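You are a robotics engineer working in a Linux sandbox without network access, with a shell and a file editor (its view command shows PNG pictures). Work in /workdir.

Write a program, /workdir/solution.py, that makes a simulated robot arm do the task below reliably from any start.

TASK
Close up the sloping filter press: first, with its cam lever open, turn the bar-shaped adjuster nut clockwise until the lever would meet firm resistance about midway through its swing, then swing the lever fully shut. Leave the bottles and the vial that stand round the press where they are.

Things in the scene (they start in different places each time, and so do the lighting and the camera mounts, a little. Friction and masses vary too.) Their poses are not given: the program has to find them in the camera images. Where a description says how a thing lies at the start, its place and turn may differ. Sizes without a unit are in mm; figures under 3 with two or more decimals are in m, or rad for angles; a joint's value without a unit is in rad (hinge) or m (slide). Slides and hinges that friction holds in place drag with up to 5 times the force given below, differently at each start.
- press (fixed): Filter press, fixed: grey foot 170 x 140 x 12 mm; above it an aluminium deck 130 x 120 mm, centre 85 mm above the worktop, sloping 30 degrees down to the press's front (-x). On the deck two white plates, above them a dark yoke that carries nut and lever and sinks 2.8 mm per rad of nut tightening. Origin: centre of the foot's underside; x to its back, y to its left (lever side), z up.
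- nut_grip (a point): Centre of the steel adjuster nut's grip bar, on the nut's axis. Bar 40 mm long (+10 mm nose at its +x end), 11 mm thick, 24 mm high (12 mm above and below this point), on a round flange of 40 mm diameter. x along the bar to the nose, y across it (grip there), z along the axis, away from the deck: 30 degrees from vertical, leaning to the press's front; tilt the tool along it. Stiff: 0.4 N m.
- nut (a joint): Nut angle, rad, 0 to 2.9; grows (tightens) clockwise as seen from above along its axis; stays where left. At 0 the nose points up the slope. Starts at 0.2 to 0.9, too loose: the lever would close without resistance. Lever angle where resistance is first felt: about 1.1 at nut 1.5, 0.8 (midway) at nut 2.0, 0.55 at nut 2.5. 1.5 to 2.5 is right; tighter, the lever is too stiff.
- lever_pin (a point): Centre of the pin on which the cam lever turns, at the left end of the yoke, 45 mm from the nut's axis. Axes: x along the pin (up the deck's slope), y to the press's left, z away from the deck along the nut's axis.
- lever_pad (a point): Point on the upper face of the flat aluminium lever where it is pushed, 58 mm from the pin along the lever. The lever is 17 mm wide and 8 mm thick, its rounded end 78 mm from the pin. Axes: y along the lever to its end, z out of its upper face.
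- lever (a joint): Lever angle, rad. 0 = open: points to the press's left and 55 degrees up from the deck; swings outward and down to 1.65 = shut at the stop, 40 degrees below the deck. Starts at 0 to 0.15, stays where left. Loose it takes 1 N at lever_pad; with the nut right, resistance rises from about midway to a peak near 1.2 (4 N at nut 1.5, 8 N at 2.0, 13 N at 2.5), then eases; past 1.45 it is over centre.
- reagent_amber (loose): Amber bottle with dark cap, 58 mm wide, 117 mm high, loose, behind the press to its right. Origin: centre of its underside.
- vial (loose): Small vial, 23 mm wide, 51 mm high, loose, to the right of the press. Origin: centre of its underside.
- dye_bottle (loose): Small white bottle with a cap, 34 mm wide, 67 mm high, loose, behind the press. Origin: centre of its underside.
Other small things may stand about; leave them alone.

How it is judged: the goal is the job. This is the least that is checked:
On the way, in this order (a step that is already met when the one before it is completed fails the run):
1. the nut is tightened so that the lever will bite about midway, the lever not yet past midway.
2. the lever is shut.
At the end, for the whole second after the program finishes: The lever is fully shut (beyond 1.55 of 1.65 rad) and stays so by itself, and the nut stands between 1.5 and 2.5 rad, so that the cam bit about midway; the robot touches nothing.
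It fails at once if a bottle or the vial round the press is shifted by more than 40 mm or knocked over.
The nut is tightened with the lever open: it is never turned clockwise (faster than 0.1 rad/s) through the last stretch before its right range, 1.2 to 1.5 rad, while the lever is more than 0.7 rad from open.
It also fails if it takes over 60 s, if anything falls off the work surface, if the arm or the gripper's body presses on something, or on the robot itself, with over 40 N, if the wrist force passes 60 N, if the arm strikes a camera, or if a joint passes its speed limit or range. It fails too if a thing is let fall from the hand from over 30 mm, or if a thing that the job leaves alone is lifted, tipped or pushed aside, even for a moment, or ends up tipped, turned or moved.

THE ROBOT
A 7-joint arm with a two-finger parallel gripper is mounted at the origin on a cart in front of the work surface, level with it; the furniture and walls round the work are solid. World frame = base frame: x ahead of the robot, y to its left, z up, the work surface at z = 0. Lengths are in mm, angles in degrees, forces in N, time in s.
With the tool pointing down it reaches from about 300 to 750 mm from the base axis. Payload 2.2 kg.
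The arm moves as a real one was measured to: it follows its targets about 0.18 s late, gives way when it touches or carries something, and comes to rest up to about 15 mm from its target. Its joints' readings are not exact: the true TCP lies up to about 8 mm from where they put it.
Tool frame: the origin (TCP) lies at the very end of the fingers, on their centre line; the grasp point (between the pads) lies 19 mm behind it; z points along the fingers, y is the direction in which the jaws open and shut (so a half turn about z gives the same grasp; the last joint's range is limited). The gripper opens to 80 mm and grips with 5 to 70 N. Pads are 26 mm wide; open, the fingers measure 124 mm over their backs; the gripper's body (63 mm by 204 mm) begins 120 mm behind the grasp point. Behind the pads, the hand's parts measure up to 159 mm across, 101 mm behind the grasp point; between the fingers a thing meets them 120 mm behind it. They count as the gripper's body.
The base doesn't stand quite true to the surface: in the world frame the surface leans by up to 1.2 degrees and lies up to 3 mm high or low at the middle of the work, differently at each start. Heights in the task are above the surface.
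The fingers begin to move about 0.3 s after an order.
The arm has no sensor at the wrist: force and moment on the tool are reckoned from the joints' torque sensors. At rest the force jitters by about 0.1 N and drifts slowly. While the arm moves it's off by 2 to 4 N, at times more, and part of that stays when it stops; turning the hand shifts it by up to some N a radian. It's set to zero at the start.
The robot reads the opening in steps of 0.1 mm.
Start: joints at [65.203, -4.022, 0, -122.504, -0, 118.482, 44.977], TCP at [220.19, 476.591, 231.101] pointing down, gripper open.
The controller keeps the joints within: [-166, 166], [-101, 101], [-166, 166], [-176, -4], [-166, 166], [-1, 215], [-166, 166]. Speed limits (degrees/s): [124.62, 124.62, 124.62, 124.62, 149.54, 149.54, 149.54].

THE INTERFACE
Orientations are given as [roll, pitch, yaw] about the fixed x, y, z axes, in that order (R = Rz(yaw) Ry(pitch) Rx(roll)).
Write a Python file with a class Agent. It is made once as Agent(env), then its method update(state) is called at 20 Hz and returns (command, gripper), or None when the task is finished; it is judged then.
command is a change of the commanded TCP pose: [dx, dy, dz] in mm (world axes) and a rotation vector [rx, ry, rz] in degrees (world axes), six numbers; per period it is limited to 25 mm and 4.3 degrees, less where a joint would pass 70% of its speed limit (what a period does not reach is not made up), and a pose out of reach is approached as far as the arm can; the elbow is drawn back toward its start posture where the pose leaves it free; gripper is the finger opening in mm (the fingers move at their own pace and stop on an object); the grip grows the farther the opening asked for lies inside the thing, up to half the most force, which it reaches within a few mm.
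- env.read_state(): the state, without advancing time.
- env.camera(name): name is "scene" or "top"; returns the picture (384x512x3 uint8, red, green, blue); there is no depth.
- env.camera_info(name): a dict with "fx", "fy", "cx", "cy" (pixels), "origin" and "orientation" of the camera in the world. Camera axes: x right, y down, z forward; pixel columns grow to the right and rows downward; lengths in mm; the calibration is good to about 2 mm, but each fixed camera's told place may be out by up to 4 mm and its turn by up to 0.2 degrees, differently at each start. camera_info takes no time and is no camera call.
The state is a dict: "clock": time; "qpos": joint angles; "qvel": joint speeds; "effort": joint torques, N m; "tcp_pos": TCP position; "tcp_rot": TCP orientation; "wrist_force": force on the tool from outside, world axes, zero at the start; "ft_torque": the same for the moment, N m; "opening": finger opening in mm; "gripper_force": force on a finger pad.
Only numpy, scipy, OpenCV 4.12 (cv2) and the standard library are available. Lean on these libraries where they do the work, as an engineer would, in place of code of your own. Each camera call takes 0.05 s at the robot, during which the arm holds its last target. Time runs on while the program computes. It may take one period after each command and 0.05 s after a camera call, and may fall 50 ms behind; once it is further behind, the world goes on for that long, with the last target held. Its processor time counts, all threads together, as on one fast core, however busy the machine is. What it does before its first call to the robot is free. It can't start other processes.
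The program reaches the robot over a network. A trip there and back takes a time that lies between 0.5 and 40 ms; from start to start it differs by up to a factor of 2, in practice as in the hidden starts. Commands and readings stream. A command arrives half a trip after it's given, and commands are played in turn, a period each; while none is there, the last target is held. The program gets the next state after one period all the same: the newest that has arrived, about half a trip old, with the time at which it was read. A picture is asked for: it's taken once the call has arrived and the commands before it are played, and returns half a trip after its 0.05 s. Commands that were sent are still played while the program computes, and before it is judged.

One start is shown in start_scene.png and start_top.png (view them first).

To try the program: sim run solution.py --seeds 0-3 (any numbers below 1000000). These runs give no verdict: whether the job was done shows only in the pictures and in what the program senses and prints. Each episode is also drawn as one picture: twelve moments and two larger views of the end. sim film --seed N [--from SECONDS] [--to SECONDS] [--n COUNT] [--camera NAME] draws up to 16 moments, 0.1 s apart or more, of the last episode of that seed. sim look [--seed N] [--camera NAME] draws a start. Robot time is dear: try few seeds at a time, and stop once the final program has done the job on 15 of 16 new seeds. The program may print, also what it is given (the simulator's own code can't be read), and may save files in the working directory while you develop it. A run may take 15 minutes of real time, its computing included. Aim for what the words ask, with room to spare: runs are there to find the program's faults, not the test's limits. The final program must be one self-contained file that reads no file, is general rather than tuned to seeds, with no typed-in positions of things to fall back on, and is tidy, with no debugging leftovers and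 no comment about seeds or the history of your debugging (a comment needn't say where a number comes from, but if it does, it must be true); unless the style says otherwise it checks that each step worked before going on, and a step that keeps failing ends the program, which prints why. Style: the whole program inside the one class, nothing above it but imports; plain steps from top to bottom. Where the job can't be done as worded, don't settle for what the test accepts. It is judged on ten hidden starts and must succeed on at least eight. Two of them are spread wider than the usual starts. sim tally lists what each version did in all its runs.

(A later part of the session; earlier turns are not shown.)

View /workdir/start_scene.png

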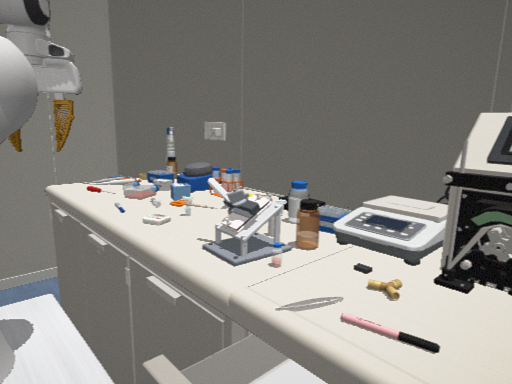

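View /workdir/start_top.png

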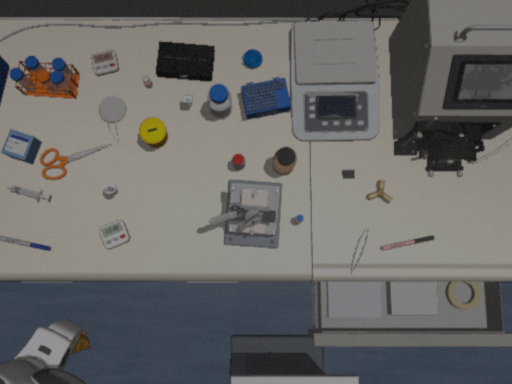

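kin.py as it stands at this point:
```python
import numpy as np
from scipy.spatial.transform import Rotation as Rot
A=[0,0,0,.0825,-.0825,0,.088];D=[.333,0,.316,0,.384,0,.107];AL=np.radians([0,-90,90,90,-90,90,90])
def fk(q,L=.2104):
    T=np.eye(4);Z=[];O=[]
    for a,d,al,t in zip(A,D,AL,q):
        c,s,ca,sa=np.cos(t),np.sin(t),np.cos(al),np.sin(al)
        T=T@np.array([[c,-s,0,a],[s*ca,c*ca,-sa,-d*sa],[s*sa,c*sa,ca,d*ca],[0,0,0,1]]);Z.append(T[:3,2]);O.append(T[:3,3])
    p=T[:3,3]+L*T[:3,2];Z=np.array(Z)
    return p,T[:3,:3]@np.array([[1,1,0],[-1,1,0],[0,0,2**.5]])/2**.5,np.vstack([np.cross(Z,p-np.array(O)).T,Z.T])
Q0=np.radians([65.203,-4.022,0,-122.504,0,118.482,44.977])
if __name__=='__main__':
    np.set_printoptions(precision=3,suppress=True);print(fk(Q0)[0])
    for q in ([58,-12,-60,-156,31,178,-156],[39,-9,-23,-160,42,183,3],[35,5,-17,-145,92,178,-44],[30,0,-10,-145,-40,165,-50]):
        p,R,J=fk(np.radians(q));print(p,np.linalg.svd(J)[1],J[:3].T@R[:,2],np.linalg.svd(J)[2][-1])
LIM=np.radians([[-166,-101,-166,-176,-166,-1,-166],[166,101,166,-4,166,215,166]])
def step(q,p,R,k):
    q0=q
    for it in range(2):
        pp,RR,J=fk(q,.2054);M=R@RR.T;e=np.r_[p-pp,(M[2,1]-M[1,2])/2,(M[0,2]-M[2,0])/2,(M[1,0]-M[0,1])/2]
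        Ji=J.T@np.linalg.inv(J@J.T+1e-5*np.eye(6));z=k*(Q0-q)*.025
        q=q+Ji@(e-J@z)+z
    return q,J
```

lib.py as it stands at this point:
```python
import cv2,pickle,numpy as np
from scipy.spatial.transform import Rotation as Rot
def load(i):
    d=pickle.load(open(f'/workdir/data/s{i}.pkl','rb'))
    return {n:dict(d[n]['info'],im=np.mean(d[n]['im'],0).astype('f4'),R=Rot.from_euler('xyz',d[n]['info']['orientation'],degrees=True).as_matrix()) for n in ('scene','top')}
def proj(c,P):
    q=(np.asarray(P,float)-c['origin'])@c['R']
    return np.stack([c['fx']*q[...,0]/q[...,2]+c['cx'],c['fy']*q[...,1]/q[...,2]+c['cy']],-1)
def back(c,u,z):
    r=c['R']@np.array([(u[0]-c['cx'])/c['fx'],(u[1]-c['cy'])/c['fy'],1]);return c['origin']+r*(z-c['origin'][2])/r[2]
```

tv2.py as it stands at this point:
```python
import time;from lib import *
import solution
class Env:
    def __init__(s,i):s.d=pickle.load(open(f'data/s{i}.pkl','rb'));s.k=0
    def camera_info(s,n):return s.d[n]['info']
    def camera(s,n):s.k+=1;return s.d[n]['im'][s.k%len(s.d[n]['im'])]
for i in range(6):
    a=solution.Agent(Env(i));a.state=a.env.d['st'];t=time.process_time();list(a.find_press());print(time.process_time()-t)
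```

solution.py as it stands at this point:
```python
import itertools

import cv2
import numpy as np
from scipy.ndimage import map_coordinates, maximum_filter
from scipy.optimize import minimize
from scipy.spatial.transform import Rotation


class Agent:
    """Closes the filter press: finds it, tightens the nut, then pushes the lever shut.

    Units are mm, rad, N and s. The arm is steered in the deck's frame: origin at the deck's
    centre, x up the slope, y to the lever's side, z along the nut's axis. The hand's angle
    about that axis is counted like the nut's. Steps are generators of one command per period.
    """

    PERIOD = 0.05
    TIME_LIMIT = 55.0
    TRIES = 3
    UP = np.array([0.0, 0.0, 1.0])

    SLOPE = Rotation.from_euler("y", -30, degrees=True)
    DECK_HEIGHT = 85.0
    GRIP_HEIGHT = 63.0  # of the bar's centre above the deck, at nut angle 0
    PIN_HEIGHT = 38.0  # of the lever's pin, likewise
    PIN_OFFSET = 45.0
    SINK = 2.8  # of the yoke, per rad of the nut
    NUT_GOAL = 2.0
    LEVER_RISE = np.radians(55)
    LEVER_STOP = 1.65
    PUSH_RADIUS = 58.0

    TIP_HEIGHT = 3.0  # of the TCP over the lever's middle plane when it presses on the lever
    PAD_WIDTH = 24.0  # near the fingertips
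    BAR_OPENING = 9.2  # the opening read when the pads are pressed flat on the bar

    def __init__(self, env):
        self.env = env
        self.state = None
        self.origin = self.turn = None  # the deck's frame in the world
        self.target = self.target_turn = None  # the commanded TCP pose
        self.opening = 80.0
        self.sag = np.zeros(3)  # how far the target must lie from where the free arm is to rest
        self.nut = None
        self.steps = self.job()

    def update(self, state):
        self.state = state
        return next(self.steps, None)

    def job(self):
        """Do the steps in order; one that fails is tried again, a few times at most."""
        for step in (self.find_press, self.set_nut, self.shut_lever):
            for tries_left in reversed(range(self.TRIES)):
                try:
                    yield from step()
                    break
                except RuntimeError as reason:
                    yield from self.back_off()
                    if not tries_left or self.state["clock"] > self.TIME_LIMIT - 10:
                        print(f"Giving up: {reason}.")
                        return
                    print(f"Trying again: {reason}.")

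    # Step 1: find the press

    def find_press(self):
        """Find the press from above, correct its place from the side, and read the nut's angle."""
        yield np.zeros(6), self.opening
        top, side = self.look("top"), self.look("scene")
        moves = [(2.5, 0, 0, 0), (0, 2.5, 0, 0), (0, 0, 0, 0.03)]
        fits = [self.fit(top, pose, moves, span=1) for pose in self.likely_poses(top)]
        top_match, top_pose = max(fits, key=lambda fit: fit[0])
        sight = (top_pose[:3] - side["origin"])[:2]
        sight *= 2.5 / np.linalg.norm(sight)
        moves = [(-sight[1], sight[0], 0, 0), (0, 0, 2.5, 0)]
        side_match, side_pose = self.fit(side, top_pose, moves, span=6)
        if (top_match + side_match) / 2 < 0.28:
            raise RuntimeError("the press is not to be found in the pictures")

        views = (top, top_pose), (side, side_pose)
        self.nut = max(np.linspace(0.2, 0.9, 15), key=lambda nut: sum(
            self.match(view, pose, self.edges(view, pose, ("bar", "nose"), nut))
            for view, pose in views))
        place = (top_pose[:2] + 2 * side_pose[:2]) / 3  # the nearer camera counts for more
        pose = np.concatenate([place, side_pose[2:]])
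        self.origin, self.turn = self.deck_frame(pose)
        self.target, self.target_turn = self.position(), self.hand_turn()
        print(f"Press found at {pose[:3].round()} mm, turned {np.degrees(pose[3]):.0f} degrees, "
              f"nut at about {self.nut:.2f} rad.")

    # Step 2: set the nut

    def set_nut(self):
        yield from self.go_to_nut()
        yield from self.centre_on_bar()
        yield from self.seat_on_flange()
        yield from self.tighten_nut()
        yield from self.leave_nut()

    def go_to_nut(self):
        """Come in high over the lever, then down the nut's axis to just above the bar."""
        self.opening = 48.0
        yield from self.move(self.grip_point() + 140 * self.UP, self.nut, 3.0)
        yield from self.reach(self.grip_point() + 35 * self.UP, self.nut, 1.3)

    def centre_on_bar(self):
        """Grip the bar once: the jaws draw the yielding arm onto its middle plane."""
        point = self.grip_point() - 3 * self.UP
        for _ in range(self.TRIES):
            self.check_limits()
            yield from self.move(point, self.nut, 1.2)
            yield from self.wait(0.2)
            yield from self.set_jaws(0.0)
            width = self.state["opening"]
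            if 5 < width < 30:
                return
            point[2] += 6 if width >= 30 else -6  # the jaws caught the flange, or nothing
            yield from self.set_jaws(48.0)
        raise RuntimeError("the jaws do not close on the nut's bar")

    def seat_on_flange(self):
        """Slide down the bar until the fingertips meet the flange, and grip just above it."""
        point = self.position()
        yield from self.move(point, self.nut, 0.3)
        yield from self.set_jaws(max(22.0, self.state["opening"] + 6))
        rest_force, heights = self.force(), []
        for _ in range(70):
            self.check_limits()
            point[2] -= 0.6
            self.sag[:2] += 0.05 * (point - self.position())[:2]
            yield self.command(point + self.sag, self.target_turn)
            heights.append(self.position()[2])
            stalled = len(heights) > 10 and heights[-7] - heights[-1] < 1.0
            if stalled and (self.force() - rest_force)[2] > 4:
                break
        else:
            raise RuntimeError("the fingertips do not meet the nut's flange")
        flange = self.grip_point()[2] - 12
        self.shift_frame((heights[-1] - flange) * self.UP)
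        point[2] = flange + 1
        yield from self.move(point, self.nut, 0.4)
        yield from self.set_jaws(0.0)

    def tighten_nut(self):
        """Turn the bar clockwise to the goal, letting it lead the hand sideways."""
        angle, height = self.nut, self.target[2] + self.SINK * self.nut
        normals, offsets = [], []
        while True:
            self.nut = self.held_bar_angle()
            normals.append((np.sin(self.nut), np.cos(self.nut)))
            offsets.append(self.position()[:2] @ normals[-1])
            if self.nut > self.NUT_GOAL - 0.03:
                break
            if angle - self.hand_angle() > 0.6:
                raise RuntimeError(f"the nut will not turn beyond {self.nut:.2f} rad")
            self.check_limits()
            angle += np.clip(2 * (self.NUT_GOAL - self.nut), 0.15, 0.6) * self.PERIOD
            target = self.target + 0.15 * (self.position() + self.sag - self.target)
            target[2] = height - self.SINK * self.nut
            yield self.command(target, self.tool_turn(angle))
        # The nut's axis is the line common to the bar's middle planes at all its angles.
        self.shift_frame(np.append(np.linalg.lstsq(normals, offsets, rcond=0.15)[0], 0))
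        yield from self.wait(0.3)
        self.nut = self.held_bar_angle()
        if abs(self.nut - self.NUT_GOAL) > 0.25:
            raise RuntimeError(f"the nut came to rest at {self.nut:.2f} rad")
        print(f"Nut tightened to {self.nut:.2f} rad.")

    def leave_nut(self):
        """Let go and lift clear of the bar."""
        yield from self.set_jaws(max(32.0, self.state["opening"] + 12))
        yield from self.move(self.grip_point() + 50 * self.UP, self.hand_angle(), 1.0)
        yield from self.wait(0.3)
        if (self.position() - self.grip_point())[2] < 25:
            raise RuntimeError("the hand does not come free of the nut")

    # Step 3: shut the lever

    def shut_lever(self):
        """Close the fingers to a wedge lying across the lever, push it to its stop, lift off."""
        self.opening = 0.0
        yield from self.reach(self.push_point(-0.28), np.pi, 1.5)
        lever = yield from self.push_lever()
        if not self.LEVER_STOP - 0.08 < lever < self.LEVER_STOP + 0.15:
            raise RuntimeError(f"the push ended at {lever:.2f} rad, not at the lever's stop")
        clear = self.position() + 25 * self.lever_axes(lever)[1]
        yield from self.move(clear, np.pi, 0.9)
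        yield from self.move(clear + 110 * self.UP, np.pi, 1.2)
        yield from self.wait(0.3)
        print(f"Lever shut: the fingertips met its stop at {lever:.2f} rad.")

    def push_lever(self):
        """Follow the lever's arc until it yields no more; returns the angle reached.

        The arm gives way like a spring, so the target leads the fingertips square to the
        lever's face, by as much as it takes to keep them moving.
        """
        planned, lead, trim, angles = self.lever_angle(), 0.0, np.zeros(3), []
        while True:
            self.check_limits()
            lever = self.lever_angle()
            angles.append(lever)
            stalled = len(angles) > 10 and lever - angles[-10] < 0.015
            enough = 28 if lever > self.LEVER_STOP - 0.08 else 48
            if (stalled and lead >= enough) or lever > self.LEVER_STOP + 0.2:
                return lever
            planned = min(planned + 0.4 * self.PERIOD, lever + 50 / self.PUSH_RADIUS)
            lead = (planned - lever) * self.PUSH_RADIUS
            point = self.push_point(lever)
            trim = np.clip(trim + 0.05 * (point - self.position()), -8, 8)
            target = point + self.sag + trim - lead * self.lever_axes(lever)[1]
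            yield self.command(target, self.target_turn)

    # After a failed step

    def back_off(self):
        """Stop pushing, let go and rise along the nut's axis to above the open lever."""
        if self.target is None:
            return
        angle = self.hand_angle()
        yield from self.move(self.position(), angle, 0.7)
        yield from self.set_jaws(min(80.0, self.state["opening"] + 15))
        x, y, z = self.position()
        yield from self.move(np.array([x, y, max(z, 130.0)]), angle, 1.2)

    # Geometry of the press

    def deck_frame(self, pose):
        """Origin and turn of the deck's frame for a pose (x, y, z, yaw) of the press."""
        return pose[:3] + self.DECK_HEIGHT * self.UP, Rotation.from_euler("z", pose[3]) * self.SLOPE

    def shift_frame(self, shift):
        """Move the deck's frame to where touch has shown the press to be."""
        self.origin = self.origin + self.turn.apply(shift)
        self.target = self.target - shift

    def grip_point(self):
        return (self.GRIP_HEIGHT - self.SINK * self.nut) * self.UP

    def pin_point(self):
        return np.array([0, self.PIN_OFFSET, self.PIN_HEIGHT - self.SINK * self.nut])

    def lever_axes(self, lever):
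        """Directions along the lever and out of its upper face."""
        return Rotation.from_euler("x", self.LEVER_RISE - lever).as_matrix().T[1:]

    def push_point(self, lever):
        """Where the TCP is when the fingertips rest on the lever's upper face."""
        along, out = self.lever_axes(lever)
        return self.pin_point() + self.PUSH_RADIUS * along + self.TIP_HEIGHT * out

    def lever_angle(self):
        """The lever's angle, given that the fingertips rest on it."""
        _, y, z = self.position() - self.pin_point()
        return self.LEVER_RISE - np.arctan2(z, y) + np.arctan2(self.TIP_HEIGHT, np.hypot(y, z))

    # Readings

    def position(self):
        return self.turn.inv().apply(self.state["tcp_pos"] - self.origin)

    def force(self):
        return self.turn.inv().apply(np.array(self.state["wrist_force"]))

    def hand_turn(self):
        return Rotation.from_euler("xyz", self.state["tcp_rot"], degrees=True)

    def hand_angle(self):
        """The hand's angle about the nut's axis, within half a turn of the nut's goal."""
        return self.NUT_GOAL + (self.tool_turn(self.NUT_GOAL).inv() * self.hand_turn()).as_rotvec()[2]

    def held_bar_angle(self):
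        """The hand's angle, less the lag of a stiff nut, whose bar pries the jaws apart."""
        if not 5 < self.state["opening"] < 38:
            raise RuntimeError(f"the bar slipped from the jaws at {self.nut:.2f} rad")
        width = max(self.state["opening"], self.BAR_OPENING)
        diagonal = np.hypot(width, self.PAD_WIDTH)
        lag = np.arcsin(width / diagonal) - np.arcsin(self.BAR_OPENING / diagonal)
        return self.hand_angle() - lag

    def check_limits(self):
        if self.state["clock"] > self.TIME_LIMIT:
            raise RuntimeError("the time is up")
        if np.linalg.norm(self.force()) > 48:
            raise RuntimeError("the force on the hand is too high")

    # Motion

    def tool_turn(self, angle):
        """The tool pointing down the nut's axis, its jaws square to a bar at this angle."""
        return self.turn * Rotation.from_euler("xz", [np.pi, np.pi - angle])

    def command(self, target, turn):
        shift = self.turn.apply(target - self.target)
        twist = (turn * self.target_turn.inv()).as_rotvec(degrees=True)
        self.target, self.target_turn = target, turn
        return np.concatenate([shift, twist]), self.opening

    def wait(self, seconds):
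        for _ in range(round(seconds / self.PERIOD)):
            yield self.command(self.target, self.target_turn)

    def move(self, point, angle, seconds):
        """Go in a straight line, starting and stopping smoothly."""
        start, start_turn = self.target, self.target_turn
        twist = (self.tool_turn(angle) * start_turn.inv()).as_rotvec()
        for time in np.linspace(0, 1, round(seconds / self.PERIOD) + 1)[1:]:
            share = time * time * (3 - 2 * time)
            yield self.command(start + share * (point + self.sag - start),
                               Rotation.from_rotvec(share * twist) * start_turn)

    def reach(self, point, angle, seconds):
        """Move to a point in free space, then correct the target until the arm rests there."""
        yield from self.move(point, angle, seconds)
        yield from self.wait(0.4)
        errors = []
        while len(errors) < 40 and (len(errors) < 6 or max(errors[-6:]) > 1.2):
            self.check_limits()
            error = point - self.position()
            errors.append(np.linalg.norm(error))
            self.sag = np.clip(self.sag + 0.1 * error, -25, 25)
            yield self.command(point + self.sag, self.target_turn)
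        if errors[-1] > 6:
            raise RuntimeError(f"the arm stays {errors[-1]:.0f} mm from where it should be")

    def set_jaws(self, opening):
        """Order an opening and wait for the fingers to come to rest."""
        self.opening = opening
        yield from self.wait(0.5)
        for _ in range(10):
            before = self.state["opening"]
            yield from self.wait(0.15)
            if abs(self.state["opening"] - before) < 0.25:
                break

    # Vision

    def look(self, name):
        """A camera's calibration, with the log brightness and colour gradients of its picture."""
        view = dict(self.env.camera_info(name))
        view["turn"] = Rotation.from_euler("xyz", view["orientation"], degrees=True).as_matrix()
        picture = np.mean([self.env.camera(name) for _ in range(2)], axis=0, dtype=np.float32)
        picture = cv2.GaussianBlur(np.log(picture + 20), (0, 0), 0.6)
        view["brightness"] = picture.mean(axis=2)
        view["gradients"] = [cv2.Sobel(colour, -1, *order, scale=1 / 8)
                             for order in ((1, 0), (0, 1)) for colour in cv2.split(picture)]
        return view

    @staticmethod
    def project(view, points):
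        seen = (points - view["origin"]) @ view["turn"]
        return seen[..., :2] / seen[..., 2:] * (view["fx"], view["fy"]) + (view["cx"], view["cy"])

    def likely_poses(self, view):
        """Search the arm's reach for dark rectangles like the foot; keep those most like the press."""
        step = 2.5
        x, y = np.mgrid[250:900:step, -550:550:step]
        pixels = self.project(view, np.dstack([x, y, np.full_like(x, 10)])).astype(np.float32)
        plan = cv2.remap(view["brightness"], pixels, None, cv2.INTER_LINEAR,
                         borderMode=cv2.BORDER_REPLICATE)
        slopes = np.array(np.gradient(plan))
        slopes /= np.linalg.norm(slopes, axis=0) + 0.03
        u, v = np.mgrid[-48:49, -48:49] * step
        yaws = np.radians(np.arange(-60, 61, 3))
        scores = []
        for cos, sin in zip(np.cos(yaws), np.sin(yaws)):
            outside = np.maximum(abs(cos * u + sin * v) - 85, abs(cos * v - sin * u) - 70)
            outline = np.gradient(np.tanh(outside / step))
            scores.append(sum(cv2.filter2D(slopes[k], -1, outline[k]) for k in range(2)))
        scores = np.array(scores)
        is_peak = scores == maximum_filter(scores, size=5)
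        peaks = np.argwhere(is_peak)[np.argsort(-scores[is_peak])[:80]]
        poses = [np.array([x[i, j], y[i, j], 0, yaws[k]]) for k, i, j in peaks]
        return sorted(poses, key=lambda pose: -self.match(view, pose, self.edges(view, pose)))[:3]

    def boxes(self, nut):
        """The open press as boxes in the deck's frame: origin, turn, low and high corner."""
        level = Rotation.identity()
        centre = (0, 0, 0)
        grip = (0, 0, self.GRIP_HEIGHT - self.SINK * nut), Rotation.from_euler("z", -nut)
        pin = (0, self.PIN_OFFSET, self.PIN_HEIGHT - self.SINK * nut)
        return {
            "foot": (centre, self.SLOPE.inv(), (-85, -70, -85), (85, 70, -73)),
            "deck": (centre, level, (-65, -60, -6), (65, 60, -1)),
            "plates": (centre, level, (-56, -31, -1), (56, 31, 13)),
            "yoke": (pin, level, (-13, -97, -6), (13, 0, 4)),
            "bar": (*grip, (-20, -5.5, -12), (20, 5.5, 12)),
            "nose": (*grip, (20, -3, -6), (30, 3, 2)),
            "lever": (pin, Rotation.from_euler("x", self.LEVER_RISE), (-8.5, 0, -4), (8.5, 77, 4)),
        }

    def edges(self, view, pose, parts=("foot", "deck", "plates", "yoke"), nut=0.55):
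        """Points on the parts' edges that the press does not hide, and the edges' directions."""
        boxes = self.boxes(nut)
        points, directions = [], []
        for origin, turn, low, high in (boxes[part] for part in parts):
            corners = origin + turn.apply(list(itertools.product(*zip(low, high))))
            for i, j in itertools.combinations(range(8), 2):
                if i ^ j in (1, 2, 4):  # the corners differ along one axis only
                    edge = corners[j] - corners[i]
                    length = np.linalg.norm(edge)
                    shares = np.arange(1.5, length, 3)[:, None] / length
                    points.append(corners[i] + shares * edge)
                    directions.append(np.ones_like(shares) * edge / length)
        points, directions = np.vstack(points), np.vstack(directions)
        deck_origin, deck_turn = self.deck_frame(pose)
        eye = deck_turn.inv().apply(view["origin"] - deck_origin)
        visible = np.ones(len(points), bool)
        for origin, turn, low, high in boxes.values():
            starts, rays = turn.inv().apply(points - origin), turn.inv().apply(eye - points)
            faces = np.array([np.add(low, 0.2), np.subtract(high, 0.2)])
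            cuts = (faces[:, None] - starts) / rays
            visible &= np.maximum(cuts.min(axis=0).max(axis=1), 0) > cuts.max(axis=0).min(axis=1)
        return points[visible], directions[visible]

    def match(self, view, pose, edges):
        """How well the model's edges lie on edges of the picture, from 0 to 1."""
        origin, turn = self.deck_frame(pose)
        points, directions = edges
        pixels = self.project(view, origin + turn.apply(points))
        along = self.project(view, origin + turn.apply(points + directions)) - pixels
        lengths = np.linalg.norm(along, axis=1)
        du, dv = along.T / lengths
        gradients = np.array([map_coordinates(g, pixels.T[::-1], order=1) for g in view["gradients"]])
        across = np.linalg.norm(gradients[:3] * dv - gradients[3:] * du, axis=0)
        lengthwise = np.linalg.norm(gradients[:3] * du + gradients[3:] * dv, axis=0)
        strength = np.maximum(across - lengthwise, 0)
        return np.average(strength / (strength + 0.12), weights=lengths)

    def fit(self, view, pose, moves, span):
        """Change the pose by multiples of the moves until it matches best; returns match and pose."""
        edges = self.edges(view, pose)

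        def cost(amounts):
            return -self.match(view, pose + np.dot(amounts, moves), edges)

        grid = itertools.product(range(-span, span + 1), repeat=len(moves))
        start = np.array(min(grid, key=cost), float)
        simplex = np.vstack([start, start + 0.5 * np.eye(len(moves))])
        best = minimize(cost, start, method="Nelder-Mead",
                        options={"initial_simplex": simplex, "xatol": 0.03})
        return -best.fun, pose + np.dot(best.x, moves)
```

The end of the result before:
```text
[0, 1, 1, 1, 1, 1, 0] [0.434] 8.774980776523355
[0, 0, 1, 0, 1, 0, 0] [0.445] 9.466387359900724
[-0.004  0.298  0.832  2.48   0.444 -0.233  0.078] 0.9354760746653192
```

```bash
cd /workdir; cat > ks.py <<'E'
import os;os.environ['OMP_NUM_THREADS']='1';os.environ['OPENBLAS_NUM_THREADS']='1'
import sys,itertools;from kin import *
from multiprocessing import Pool
K=np.array([0,.3,.83,2.48,.444,-.23,.078]);V=np.radians([124.6]*4+[149.5]*3)
def run(x,y,psi,flip=1,ltilt=0,ntilt=0,nut=.2,via=0,lang=np.pi):
    T=Rot.from_euler('yz',[-30,psi],degrees=True);o=np.array([x,y,85.])
    W=lambda p:(o+T.apply(p))/1000
    tool=lambda a,t=0:T*Rot.from_euler('y',t,degrees=True)*Rot.from_euler('xz',[np.pi,np.pi*flip-a])
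    q=Q0.copy();p,R,_=fk(q,.2054);R=Rot.from_matrix(R);out={}
    def mv(tag,p1,R1,t,sm=1):
        nonlocal q,p,R
        w=(R1*R.inv()).as_rotvec();s=np.linspace(0,1,int(t*20)+1)[1:]
        if sm:s=s*s*(3-2*s)
        for a,M in zip(s,(Rot.from_rotvec(s[:,None]*w)*R).as_matrix()):
            q2,J=step(q,p+a*(p1-p),M,K);out.setdefault(tag,[]).append(np.r_[np.degrees(q2),(abs(q2-q)/V).max()*20,np.linalg.svd(J)[1][-1],np.degrees(np.min([q2-LIM[0],LIM[1]-q2],0))]);q=q2
        p,R=p1,R1
    mv('fly',W([via,0,202]),tool(nut,ntilt),3);mv('fly',W([0,0,97]),R,1.3);mv('fly',p,R,1.4)
    mv('nut',W([0,0,59]),R,1.2);mv('nut',p,R,2.2);mv('nut',W([0,0,48]),R,1.5);mv('nut',p,R,1)
    mv('nut',p,tool(2,ntilt),3,0);mv('nut',p,R,1);mv('up',W([0,0,107]),R,1)
    P=lambda l:W([0,45+58*np.cos(.96-l),33+58*np.sin(.96-l)])
    mv('up',P(-.28),tool(lang,ltilt),1.5);mv('up',p,R,1.5)
    for l in np.arange(-.08,1.95,.2):mv('push',P(l),R,.5,0)
    mv('out',W([0,110,15]),R,.9);mv('out',W([0,110,125]),R,1.2)
    return {k:np.array(v) for k,v in out.items()}
def line(a):
    o=run(*a[0],**a[1])
    return f'{str(a[0]):17}'+' | '.join(f'{k} v{v[:,7].max():.2f} s{v[:,8].min():.3f} m{v[:,9:].min():4.0f}(j{v[:,9:].min(0).argmin()+1})' for k,v in o.items())
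if __name__=='__main__':
    kw=eval(f'dict({sys.argv[1]})')
    for l in Pool(4).map(line,[(c,kw) for c in itertools.product((485,520,570,650),(-50,100,250),(-25,0,25))]):print(l)
E
python3 ks.py ""
```

```bash
cd /workdir; mkdir -p looks; for s in $(seq 100 139); do f=$(sim look --seed $s --camera top | sed 's/picture: //'); cp $f looks/t$s.png || break; done; cat > dist.py <<'E'
from lib import *
import solution,glob
ref=load(0)['top'];g=lambda i:cv2.cvtColor(i.astype('u1'),cv2.COLOR_RGB2GRAY);sf=cv2.SIFT_create();k0,d0=sf.detectAndCompute(g(ref['im']),None)
class Env:
    def camera_info(s,n):return ref
    def camera(s,n):return s.im
for f in sorted(glob.glob('looks/t*.png')):
    im=cv2.imread(f)[...,::-1].copy();k,d=sf.detectAndCompute(g(im),None)
    m=[a for a,b in cv2.BFMatcher().knnMatch(d,d0,k=2) if a.distance<.75*b.distance]
    H=cv2.findHomography(np.float32([k[a.queryIdx].pt for a in m]),np.float32([k0[a.trainIdx].pt for a in m]),cv2.RANSAC,1.5)[0]
    e=Env();e.im=cv2.warpPerspective(im,H,(512,384),flags=cv2.INTER_CUBIC,borderMode=cv2.BORDER_REPLICATE);a=solution.Agent(e);v=a.look('top')
    F=sorted([a.fit(v,p,[(2.5,0,0,0),(0,2.5,0,0),(0,0,0,.03)],1) for p in a.likely_poses(v)],key=lambda f:-f[0]);p=F[0][1]
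    print(f[7:10],'%.2f %.2f'%(F[0][0],F[1][0]),p[:2].round(),round(np.degrees(p[3])),'rel',round(np.degrees(p[3]-np.arctan2(p[1],p[0]))))
E
python3 dist.py
```

```text
(485, -50, -25)  fly v0.33 s0.113 m   9(j4) | nut v0.21 s0.053 m   9(j4) | up v0.45 s0.053 m   7(j4) | push v0.09 s0.072 m  13(j4) | out v0.27 s0.082 m  19(j7)
(485, -50, 0)    fly v0.50 s0.111 m   5(j4) | nut v0.17 s0.069 m   5(j4) | up v0.43 s0.072 m   3(j4) | push v0.13 s0.024 m   3(j4) | out v0.34 s0.027 m   3(j4)
(485, -50, 25)   fly v0.68 s0.126 m   6(j4) | nut v0.21 s0.066 m -16(j7) | up v0.43 s0.077 m   5(j4) | push v0.25 s0.024 m   3(j4) | out v0.65 s0.029 m  -1(j4)
(485, 100, -25)  fly v0.27 s0.153 m  17(j4) | nut v0.23 s0.103 m  17(j4) | up v0.48 s0.105 m  16(j4) | push v0.04 s0.136 m  15(j7) | out v0.16 s0.136 m  15(j7)
(485, 100, 0)    fly v0.37 s0.107 m   7(j4) | nut v0.19 s0.045 m   8(j4) | up v0.43 s0.053 m   5(j4) | push v0.16 s0.041 m  10(j4) | out v0.37 s0.066 m  15(j4)
(485, 100, 25)   fly v0.56 s0.127 m   6(j4) | nut v0.17 s0.049 m   6(j4) | up v0.43 s0.050 m   4(j4) | push v0.22 s0.029 m   4(j4) | out v0.39 s0.036 m   1(j4)
(485, 250, -25)  fly v0.24 s0.197 m  34(j4) | nut v0.23 s0.191 m  34(j4) | up v0.45 s0.192 m  20(j7) | push v0.03 s0.183 m  17(j7) | out v0.12 s0.183 m  17(j7)
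(485, 250, 0)    fly v0.31 s0.131 m  20(j4) | nut v0.23 s0.092 m  21(j4) | up v0.50 s0.093 m  20(j4) | push v0.04 s0.116 m  25(j7) | out v0.18 s0.116 m  25(j7)
(485, 250, 25)   fly v0.44 s0.118 m  13(j4) | nut v0.19 s0.042 m  14(j4) | up v0.45 s0.047 m  12(j4) | push v0.23 s0.028 m  15(j4) | out v0.45 s0.049 m  17(j4)
(520, -50, -25)  fly v0.33 s0.117 m  14(j4) | nut v0.22 s0.055 m  15(j4) | up v0.47 s0.058 m  13(j4) | push v0.06 s0.089 m  20(j4) | out v0.21 s0.089 m  24(j7)
(520, -50, 0)    fly v0.49 s0.132 m  10(j4) | nut v0.17 s0.045 m  10(j4) | up v0.43 s0.047 m   9(j4) | push v0.59 s0.011 m   9(j4) | out v1.50 s0.016 m   8(j4)
(520, -50, 25)   fly v0.67 s0.116 m   9(j4) | nut v0.22 s0.056 m -21(j7) | up v0.44 s0.084 m  11(j4) | push v0.13 s0.040 m   9(j4) | out v0.46 s0.046 m   5(j4)
(520, 100, -25)  fly v0.27 s0.159 m  22(j4) | nut v0.23 s0.116 m  23(j4) | up v0.48 s0.117 m  22(j4) | push v0.04 s0.141 m  20(j7) | out v0.16 s0.142 m  20(j7)
(520, 100, 0)    fly v0.38 s0.107 m  12(j4) | nut v0.21 s0.038 m  13(j4) | up v0.45 s0.038 m  11(j4) | push v0.11 s0.056 m  16(j4) | out v0.30 s0.067 m  20(j4)
(520, 100, 25)   fly v0.56 s0.117 m  12(j4) | nut v0.20 s0.039 m  12(j4) | up v0.44 s0.042 m  10(j4) | push v0.80 s0.008 m  10(j4) | out v1.69 s0.010 m   7(j4)
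(520, 250, -25)  fly v0.25 s0.196 m  39(j4) | nut v0.23 s0.195 m  39(j4) | up v0.45 s0.195 m  23(j7) | push v0.03 s0.177 m  22(j7) | out v0.12 s0.177 m  22(j7)
(520, 250, 0)    fly v0.32 s0.131 m  24(j4) | nut v0.23 s0.099 m  26(j4) | up v0.50 s0.099 m  25(j4) | push v0.03 s0.117 m  32(j7) | out v0.17 s0.117 m  32(j7)
(520, 250, 25)   fly v0.46 s0.107 m  17(j4) | nut v0.22 s0.034 m  19(j4) | up v0.48 s0.035 m  17(j4) | push v0.15 s0.041 m  20(j4) | out v0.35 s0.041 m  21(j4)
(570, -50, -25)  fly v0.34 s0.119 m  22(j4) | nut v0.23 s0.078 m  23(j4) | up v0.51 s0.078 m  22(j4) | push v0.04 s0.097 m  30(j4) | out v0.19 s0.097 m  33(j7)
(570, -50, 0)    fly v0.48 s0.102 m  16(j4) | nut v0.22 s0.024 m  17(j7) | up v0.47 s0.035 m  17(j4) | push v0.29 s0.020 m  17(j4) | out v0.57 s0.026 m  17(j4)
(570, -50, 25)   fly v0.66 s0.094 m   6(j7) | nut v0.22 s0.033 m -14(j7) | up v0.44 s0.086 m  20(j4) | push v0.08 s0.061 m  19(j4) | out v0.36 s0.063 m  13(j4)
(570, 100, -25)  fly v0.29 s0.166 m  30(j4) | nut v0.23 s0.135 m  30(j4) | up v0.48 s0.135 m  30(j4) | push v0.03 s0.147 m  28(j7) | out v0.15 s0.147 m  28(j7)
(570, 100, 0)    fly v0.39 s0.102 m  19(j4) | nut v0.23 s0.048 m  21(j4) | up v0.52 s0.049 m  20(j4) | push v0.06 s0.067 m  25(j4) | out v0.21 s0.067 m  27(j4)
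(570, 100, 25)   fly v0.56 s0.081 m  17(j4) | nut v0.23 s0.034 m -20(j7) | up v0.47 s0.063 m  19(j4) | push v0.17 s0.026 m  18(j4) | out v0.66 s0.026 m  14(j4)
(570, 250, -25)  fly v0.26 s0.194 m  45(j4) | nut v0.23 s0.189 m  46(j4) | up v0.44 s0.189 m  28(j7) | push v0.03 s0.168 m  29(j7) | out v0.12 s0.167 m  30(j7)
(570, 250, 0)    fly v0.34 s0.132 m  30(j4) | nut v0.23 s0.107 m  33(j4) | up v0.49 s0.108 m  33(j4) | push v0.03 s0.122 m  41(j4) | out v0.17 s0.122 m  44(j7)
(570, 250, 25)   fly v0.48 s0.073 m  24(j4) | nut v0.22 s0.045 m  26(j4) | up v0.56 s0.048 m  25(j4) | push v0.07 s0.058 m  28(j4) | out v0.22 s0.062 m  28(j4)
(650, -50, -25)  fly v0.35 s0.129 m  33(j4) | nut v0.23 s0.107 m  37(j4) | up v0.49 s0.107 m  37(j4) | push v0.03 s0.126 m  45(j4) | out v0.17 s0.126 m  46(j6)
(650, -50, 0)    fly v0.49 s0.042 m  25(j4) | nut v0.22 s0.061 m  16(j7) | up v0.58 s0.069 m  31(j4) | push v0.06 s0.070 m  32(j6) | out v0.21 s0.071 m  31(j4)
(650, -50, 25)   fly v0.67 s0.090 m  12(j7) | nut v0.20 s0.090 m  12(j7) | up v0.30 s0.038 m  32(j4) | push v0.15 s0.056 m  33(j4) | out v0.21 s0.083 m  27(j4)
(650, 100, -25)  fly v0.31 s0.172 m  42(j4) | nut v0.23 s0.151 m  44(j4) | up v0.45 s0.152 m  43(j7) | push v0.03 s0.154 m  42(j7) | out v0.15 s0.154 m  45(j7)
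(650, 100, 0)    fly v0.41 s0.096 m  31(j4) | nut v0.22 s0.078 m  34(j4) | up v0.54 s0.079 m  34(j4) | push v0.03 s0.104 m  38(j6) | out v0.19 s0.105 m  38(j6)
(650, 100, 25)   fly v0.60 s0.006 m  -4(j7) | nut v0.32 s0.024 m   6(j7) | up v0.31 s0.020 m  32(j4) | push v0.15 s0.045 m  33(j4) | out v0.21 s0.062 m  28(j4)
(650, 250, -25)  fly v0.29 s0.185 m  54(j4) | nut v0.22 s0.169 m  58(j4) | up v0.42 s0.165 m  39(j7) | push v0.04 s0.148 m  39(j7) | out v0.12 s0.143 m  42(j7)
(650, 250, 0)    fly v0.37 s0.140 m  41(j4) | nut v0.22 s0.121 m  46(j4) | up v0.47 s0.123 m  45(j4) | push v0.03 s0.147 m  48(j6) | out v0.17 s0.148 m  48(j6)
(650, 250, 25)   fly v0.54 s0.081 m  23(j7) | nut v0.21 s0.098 m  25(j7) | up v0.55 s0.100 m  40(j4) | push v0.04 s0.100 m  36(j6) | out v0.19 s0.101 m  36(j6)
```

```text
100 0.36 0.35 [563.  56.] -6 rel -12
101 0.43 0.28 [560. 117.] 20 rel 9
102 0.42 0.35 [550. 104.] -7 rel -18
103 0.43 0.29 [558. 116.] 11 rel -1
104 0.43 0.42 [594.  64.] -24 rel -30
105 0.43 0.29 [511. 271.] 1 rel -27
106 0.39 0.39 [545.  52.] -3 rel -9
107 0.41 0.28 [570.   9.] 15 rel 14
108 0.46 0.26 [497. 213.] 0 rel -24
109 0.47 0.27 [620. 251.] -11 rel -33
110 0.39 0.28 [516. 255.] 20 rel -6
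111 0.47 0.29 [533.  93.] 17 rel 7
112 0.47 0.26 [532. 186.] -10 rel -29
113 0.41 0.29 [529. 109.] -21 rel -32
114 0.41 0.28 [576.  69.] 29 rel 22
115 0.42 0.28 [549.  80.] 19 rel 10
116 0.45 0.24 [540. 129.] 37 rel 23
117 0.48 0.29 [595. -14.] -6 rel -5
118 0.44 0.26 [539. 207.] -2 rel -23
119 0.50 0.30 [534. 170.] -5 rel -23
120 0.46 0.27 [593. -44.] 6 rel 10
121 0.50 0.29 [536.  96.] -9 rel -20
122 0.39 0.25 [552.  84.] -12 rel -21
123 0.41 0.29 [541. 125.] -20 rel -33
124 0.43 0.43 [570. 117.] -4 rel -15
125 0.43 0.26 [527. 181.] 13 rel -6
126 0.40 0.40 [526. 175.] 36 rel 17
127 0.44 0.23 [548.  18.] 7 rel 5
128 0.49 0.27 [587. 189.] -4 rel -21
129 0.40 0.27 [547.  77.] 38 rel 30
130 0.46 0.28 [610. 111.] -36 rel -46
131 0.33 0.28 [607. 167.] 7 rel -9
132 0.47 0.47 [524. 174.] 5 rel -13
133 0.39 0.26 [522. 157.] 5 rel -12
134 0.48 0.29 [515.  53.] 23 rel 17
135 0.44 0.44 [596. 103.] 18 rel 8
136 0.44 0.31 [598. 165.] -8 rel -24
137 0.47 0.28 [513.  72.] 13 rel 5
138 0.42 0.41 [522.  91.] 1 rel -9
139 0.53 0.28 [508. 210.] -5 rel -27
```

```bash
cd /workdir; cat > mc.py <<'E'
from ks import *
rng=np.random.default_rng(0)
C=[(rng.uniform(490,635),rng.uniform(-60,280),rng.uniform(-48,48),rng.uniform(.2,.9)) for _ in range(260)]
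rel=lambda c:c[2]-np.degrees(np.arctan2(c[1],c[0]));C.sort(key=rel)
def one(c):
    r=[]
    for fl in (1,0):
        o=run(*c[:3],flip=fl,nut=c[3],ltilt=20,lang=np.pi*fl)
        n=np.vstack([o['fly'],o['nut']]);l=np.vstack([o['push'],o['out']])
        r+=[n[:,6].min(),n[:,6].max(),n[:,7].max(),o['nut'][:,8].min(),n[:,9:15].min(),o['up'][:,7].max(),l[:,6].max(),l[:,7].max(),l[:,8].min()]
    return r
R=np.array(Pool(4).map(one,C));rl=np.array([rel(c) for c in C])
print('rel n | q7min q7max v smin margin vup | lever q7 v s')
E=[-80,-60,-45,-30,-15,-8,-4,0,4,8,12,16,22,30,40,60]
for a,b in zip(E,E[1:]):
    m=R[(rl>=a)&(rl<b)];print(f'{a:4}{len(m):3}',*['|| %4.0f %4.0f v%.2f s%.3f m%3.0f up%.2f | %4.0f v%.2f s%.3f'%tuple(f(m[:,k+i]) for i,f in enumerate([min,max,max,min,min,max,max,max,min])) for k in(0,9)])
E
python3 mc.py; python3 -c "
import cv2
cv2.imwrite('z.png',cv2.hconcat([cv2.resize(cv2.imread(f'looks/t{s}.png')[120:280,170:330],None,fx=4,fy=4,interpolation=cv2.INTER_CUBIC) for s in (100,131,129)]))"
```

View /workdir/z.png

```text
rel n | q7min q7max v smin margin vup | lever q7 v s
 -80  6 ||  -18   90 v0.23 s0.194 m 37 up0.27 |  130 v0.11 s0.138 ||   45  270 v0.54 s0.192 m 36 up1.02 |  130 v0.11 s0.138
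 -60 20 ||  -32   84 v0.25 s0.137 m 22 up0.26 |  122 v0.13 s0.137 ||   45  264 v0.48 s0.131 m 22 up1.05 |  122 v0.13 s0.137
 -45 44 ||  -43   79 v0.29 s0.105 m 20 up0.26 |  113 v0.14 s0.149 ||   45  258 v0.44 s0.100 m 19 up1.07 |  113 v0.14 s0.149
 -30 34 ||  -65   64 v0.34 s0.051 m 12 up0.31 |   97 v0.17 s0.165 ||   45  244 v0.36 s0.047 m  9 up1.07 |   97 v0.17 s0.165
 -15 24 ||  -78   45 v0.39 s0.037 m 10 up0.36 |   80 v0.18 s0.167 ||   45  216 v0.29 s0.033 m  7 up1.02 |   80 v0.18 s0.167
  -8 12 ||  -87   45 v0.41 s0.033 m  6 up0.42 |   73 v0.19 s0.187 ||   45  204 v0.29 s0.029 m  3 up0.94 |   73 v0.19 s0.187
  -4  8 || -106   45 v0.44 s0.036 m 10 up0.49 |   66 v0.19 s0.192 ||   45  187 v0.27 s0.035 m  7 up0.84 |   67 v0.19 s0.192
   0 15 || -128   45 v0.46 s0.030 m  8 up0.56 |   61 v0.20 s0.196 ||   45  159 v0.28 s0.033 m  5 up0.75 |   61 v0.20 s0.196
   4  8 || -157   45 v0.54 s0.025 m  8 up0.63 |   55 v0.21 s0.181 ||   19  129 v0.31 s0.032 m  6 up0.63 |   55 v0.21 s0.181
   8  7 || -159   45 v0.52 s0.030 m 12 up0.68 |   49 v0.20 s0.194 ||   20  120 v0.30 s0.039 m 11 up0.59 |   49 v0.20 s0.194
  12 13 || -176   45 v0.60 s0.028 m  8 up0.74 |   44 v0.22 s0.190 ||    3  106 v0.34 s0.038 m  6 up0.53 |   44 v0.22 s0.190
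  16 19 || -188   45 v0.58 s0.023 m  7 up0.76 |   39 v0.22 s0.193 ||   -8  100 v0.33 s0.045 m  6 up0.52 |   39 v0.22 s0.190
  22 18 || -188   45 v0.67 s0.022 m  9 up0.77 |   28 v0.22 s0.176 ||  -25   87 v0.32 s0.065 m  9 up0.50 |   28 v0.22 s0.186
  30 21 || -199   45 v0.71 s0.043 m 10 up0.79 |   54 v0.22 s0.086 ||  -27   80 v0.28 s0.090 m 13 up0.50 |   18 v0.22 s0.181
  40 11 || -200   45 v0.74 s0.035 m  9 up0.70 |    2 v0.22 s0.179 ||  -34   67 v0.31 s0.104 m 13 up0.52 |    2 v0.22 s0.175
```

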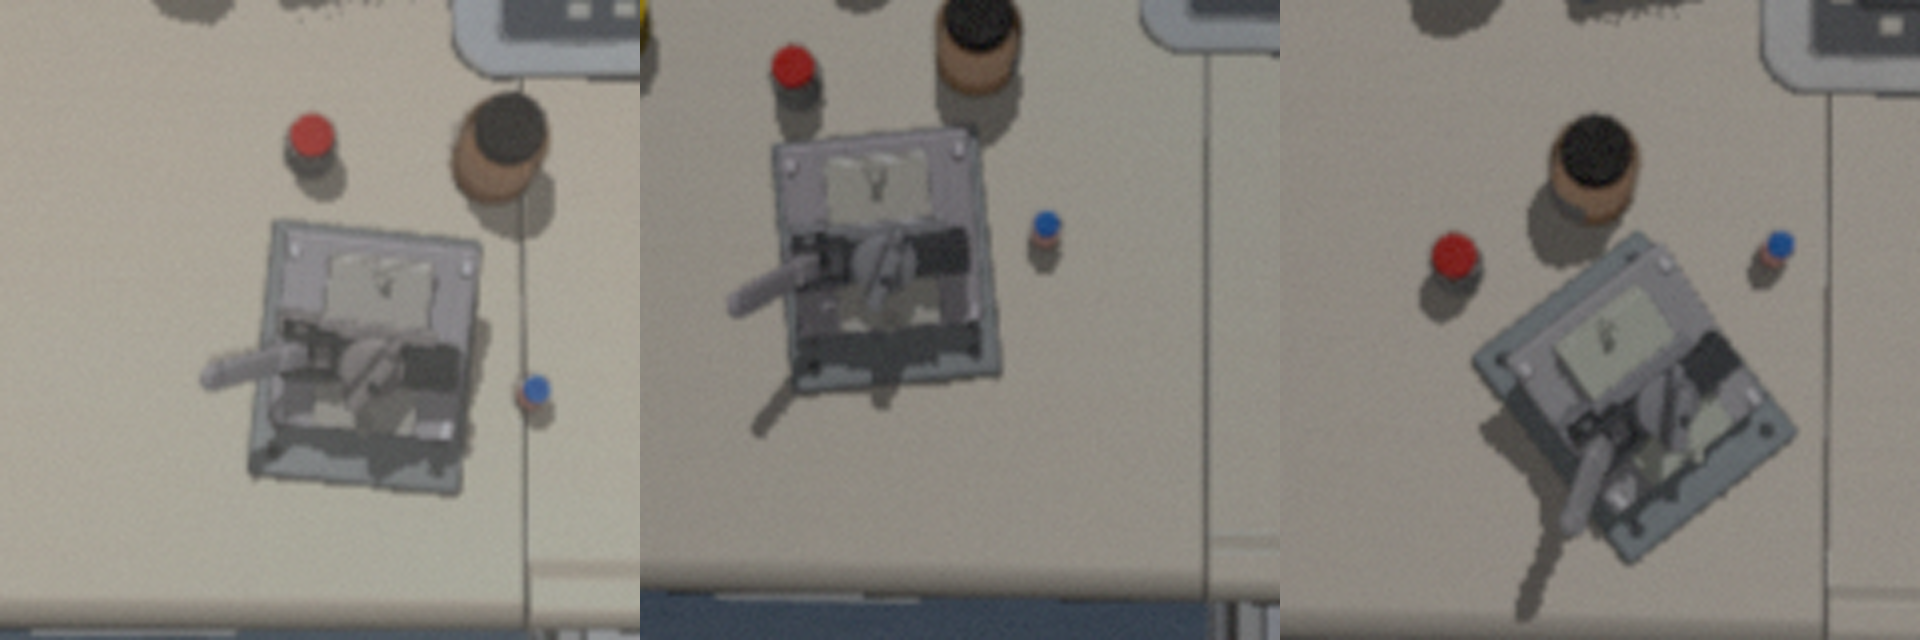

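```bash
cd /workdir; python3 - <<'E'
s=open('solution.py').read()
def R(a,b,n=1):
    global s
    assert s.count(a)==n,(a,s.count(a));s=s.replace(a,b)
R('''    TIP_HEIGHT = 3.0  # of the TCP over the lever's middle plane when it presses on the lever
''','''    PUSH_TILT = 20.0  # degrees toward upright, which keeps the wrist from stretching straight
    TIP_DROP = 3.0  # of the tilted fingertips below the TCP, where they cross the lever's edge
    TIP_HEIGHT = 3.0  # of the fingertips over the lever's middle plane when they press on it
''')
R("        self.nut = None\n","        self.half_turn = 0.0  # 0 or pi: which of the two equivalent grasps is used\n        self.nut = None\n")
R('''        """Come in high over the lever, then down the nut's axis to just above the bar."""
        self.opening = 48.0
        yield from self.move(self.grip_point() + 140 * self.UP, self.nut, 3.0)
        yield from self.reach(self.grip_point() + 35 * self.UP, self.nut, 1.3)
''','''        """Come in high over the lever, then down to just above the bar."""
        # Which grasp leaves the last joint room for the turn depends on how the press faces the arm.
        facing = self.turn.as_euler("xyz")[2] - np.arctan2(self.origin[1], self.origin[0])
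        self.half_turn = np.pi if facing < np.radians(4) else 0.0
        self.opening = 48.0
        above = self.grip_point() + 35 * self.UP
        vertical = self.SLOPE.inv().apply(self.UP)
        yield from self.move(above + 75 * vertical, 3.2, self.tool_turn(self.nut))
        yield from self.reach(above, 1.3)
''')
R("self.move(point, self.nut, 1.2)","self.move(point, 1.4)")
R("self.move(point, self.nut, 0.3)","self.move(point, 0.3)")
R("self.move(point, self.nut, 0.4)","self.move(point, 0.25)")
R("range(70)","range(100)");R("point[2] -= 0.6","point[2] -= 0.35")
R('''            stalled = len(heights) > 10 and heights[-7] - heights[-1] < 1.0
            if stalled and (self.force() - rest_force)[2] > 4:
''','''            stalled = len(heights) > 10 and heights[-7] - heights[-1] < 0.6
            if (self.force() - rest_force)[2] > (4 if stalled else 6):
''')
R("self.move(self.grip_point() + 50 * self.UP, self.hand_angle(), 1.0)","self.move(self.grip_point() + 50 * self.UP, 1.3, self.tool_turn(self.nut))")
R("yield from self.reach(self.push_point(-0.28), np.pi, 1.5)",'''turn = self.turn * Rotation.from_euler("xy", [180, self.PUSH_TILT], degrees=True)
        yield from self.move(self.grip_point() + (0, 25, 55), 1.6, turn)
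        yield from self.reach(self.push_point(-0.28), 0.9)''')
R("self.move(clear, np.pi, 0.9)","self.move(clear, 0.9)");R("110 * self.UP, np.pi, 1.2","110 * self.UP, 1.2")
R('''        angle = self.hand_angle()
        yield from self.move(self.position(), angle, 0.7)''','''        yield from self.move(self.position(), 0.5, self.hand_turn())''')
R("130.0)]), angle, 1.2)","130.0)]), 1.2)")
R("        return self.pin_point() + self.PUSH_RADIUS * along + self.TIP_HEIGHT * out\n","        contact = self.pin_point() + self.PUSH_RADIUS * along + self.TIP_HEIGHT * out\n        return contact + self.TIP_DROP * self.UP\n")
R("self.position() - self.pin_point()","self.position() - self.TIP_DROP * self.UP - self.pin_point()")
R("[np.pi, np.pi - angle]","[np.pi, self.half_turn - angle]")
R('''    def move(self, point, angle, seconds):
        """Go in a straight line, starting and stopping smoothly."""''','''    def move(self, point, seconds, turn=None):
        """Go in a straight line, starting and stopping smoothly; a large turn takes longer."""''')
R('''        twist = (self.tool_turn(angle) * start_turn.inv()).as_rotvec()
''','''        twist = np.zeros(3) if turn is None else (turn * start_turn.inv()).as_rotvec()
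        seconds = max(seconds, np.linalg.norm(twist) / 0.85)
''')
R("def reach(self, point, angle, seconds)","def reach(self, point, seconds)");R("self.move(point, angle, seconds)","self.move(point, seconds)")
open('solution.py','w').write(s)
E
sed -i 's/,np.pi,1.2)/,1.2)/' tail.py; grep -n "self.move\|self.reach" solution.py; python3 tv2.py >/dev/null && cat solution.py tail.py > dev.py && sim run dev.py --seeds 3
```

```text
113:        yield from self.move(above + 75 * vertical, 3.2, self.tool_turn(self.nut))
114:        yield from self.reach(above, 1.3)
121:            yield from self.move(point, 1.4)
134:        yield from self.move(point, 0.3)
151:        yield from self.move(point, 0.25)
182:        yield from self.move(self.grip_point() + 50 * self.UP, 1.3, self.tool_turn(self.nut))
193:        yield from self.move(self.grip_point() + (0, 25, 55), 1.6, turn)
194:        yield from self.reach(self.push_point(-0.28), 0.9)
199:        yield from self.move(clear, 0.9)
200:        yield from self.move(clear + 110 * self.UP, 1.2)
232:        yield from self.move(self.position(), 0.5, self.hand_turn())
235:        yield from self.move(np.array([x, y, max(z, 130.0)]), 1.2)
327:        yield from self.move(point, seconds)
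seed 3: ran (38.12 s, 0.7 s of it while the program computed)
  peaks (forces smoothed over 0.04 s; joint_speed as a share of its limit): {'wrist_N': 16.66, 'joint_speed': 0.34}
  printed:
    fit 0.44 fit 0.26 fit 0.24 fit 0.51 Press found at [550. -11.  -4.] mm, turned 15 degrees, nut at about 0.50 rad.
    shift [0.  0.  0.6]
    shift [ 5.1 -1.1  0. ]
    Nut tightened to 2.01 rad.
    push 1.6948567667750545
    Lever shut: the fingertips met its stop at 1.69 rad.
    log 375671 torque 0.26 maxopen 9.7 | push x -0.3..1.3 r 59.1..61.0 q [  -5.  -36.  -35. -160.   -7.  118.    7.] [  65.    5.    1. -122.   55.  175.  108.]
seed 3 drawn, picture: /workdir/pics/film_17_3.png
1 run
```

```bash
cd /workdir; for s in 129-131 137 108; do sim run dev.py --seeds $s | grep -v drawn; done; python3 chk.py $(ls -tr data/r*.pkl | tail -6)
```

View /workdir/z.png

```text
seed 129: ran (38.16 s, 0.67 s of it while the program computed)
  peaks (forces smoothed over 0.04 s; joint_speed as a share of its limit): {'wrist_N': 16.69, 'joint_speed': 0.32}
  printed:
    fit 0.41 fit 0.30 fit 0.25 fit 0.48 Press found at [541.  77.   0.] mm, turned 39 degrees, nut at about 0.60 rad.
    shift [0.  0.  1.1]
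    shift [ 2.1 -3.7  0. ]
    Nut tightened to 2.01 rad.
    push 1.6882059169557997
    Lever shut: the fingertips met its stop at 1.69 rad.
    log 371507 torque 0.74 maxopen 9.4 | push x -0.6..1.5 r 59.1..63.4 q [  -2.  -40.  -32. -155.   -2.  115.   -6.] [  65.    1.    1. -122.   55.  161.   84.]
seed 130: ran (34.41 s, 0.62 s of it while the program computed)
  peaks (forces smoothed over 0.04 s; joint_speed as a share of its limit): {'wrist_N': 10.33, 'joint_speed': 0.24}
  printed:
    fit 0.45 fit 0.28 fit 0.27 fit 0.47 Press found at [607. 116.  -2.] mm, turned -36 degrees, nut at about 0.90 rad.
    shift [0.  0.  4.5]
    shift [ 9.4 -1.3  0. ]
    Nut tightened to 2.01 rad.
    push 1.7139543046885015
    Lever shut: the fingertips met its stop at 1.71 rad.
    log 393065 torque 0.28 maxopen 9.5 | push x -1.0..3.3 r 59.0..62.2 q [  14.   -7.  -12. -132.  -47.  117.    2.] [ 65.  29.  -0. -98.   0. 148. 108.]
seed 131: ran (36.01 s, 0.7 s of it while the program computed)
  peaks (forces smoothed over 0.04 s; joint_speed as a share of its limit): {'wrist_N': 12.87, 'joint_speed': 0.34}
  printed:
    fit 0.34 fit 0.27 fit 0.25 fit 0.47 Press found at [604. 167.  -0.] mm, turned 7 degrees, nut at about 0.55 rad.
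    shift [0.  0.  0.5]
    shift [3.8 2.7 0. ]
    Nut tightened to 2.01 rad.
    push 1.7317821395826354
    Lever shut: the fingertips met its stop at 1.73 rad.
    log 383282 torque 0.45 maxopen 9.7 | push x -0.5..1.5 r 59.4..61.4 q [  16.  -18.  -22. -147.  -38.  118.  -71.] [  65.   21.    0. -114.    0.  176.   68.]
3 run
seed 137: ran (35.86 s, 0.68 s of it while the program computed)
  peaks (forces smoothed over 0.04 s; joint_speed as a share of its limit): {'wrist_N': 14.77, 'joint_speed': 0.39}
  printed:
    fit 0.47 fit 0.27 fit 0.29 fit 0.50 Press found at [506.  73.  -4.] mm, turned 13 degrees, nut at about 0.50 rad.
    shift [0. 0. 2.]
    shift [7.5 0.6 0. ]
    Nut tightened to 2.02 rad.
    push 1.729360988181141
    Lever shut: the fingertips met its stop at 1.73 rad.
    log 371319 torque 0.27 maxopen 9.3 | push x -0.2..1.3 r 58.5..61.1 q [   6.  -39.  -18. -169.   -9.  118.   30.] [  65.    2.    1. -122.   27.  183.  139.]
1 run
seed 108: ran (34.59 s, 0.69 s of it while the program computed)
  peaks (forces smoothed over 0.04 s; joint_speed as a share of its limit): {'wrist_N': 13.48, 'joint_speed': 0.34}
  printed:
    fit 0.47 fit 0.26 fit 0.27 fit 0.43 Press found at [492. 207.   0.] mm, turned -0 degrees, nut at about 0.85 rad.
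    shift [0.  0.  3.1]
    shift [2.5 4.6 0. ]
    Nut tightened to 2.01 rad.
    push 1.6956337662783647
    Lever shut: the fingertips met its stop at 1.70 rad.
    log 356441 torque 0.40 maxopen 9.4 | push x -0.7..1.2 r 59.5..61.5 q [  11.  -35.  -11. -159.  -55.  118.  -26.] [  65.   11.   13. -122.    0.  169.   89.]
1 run
```

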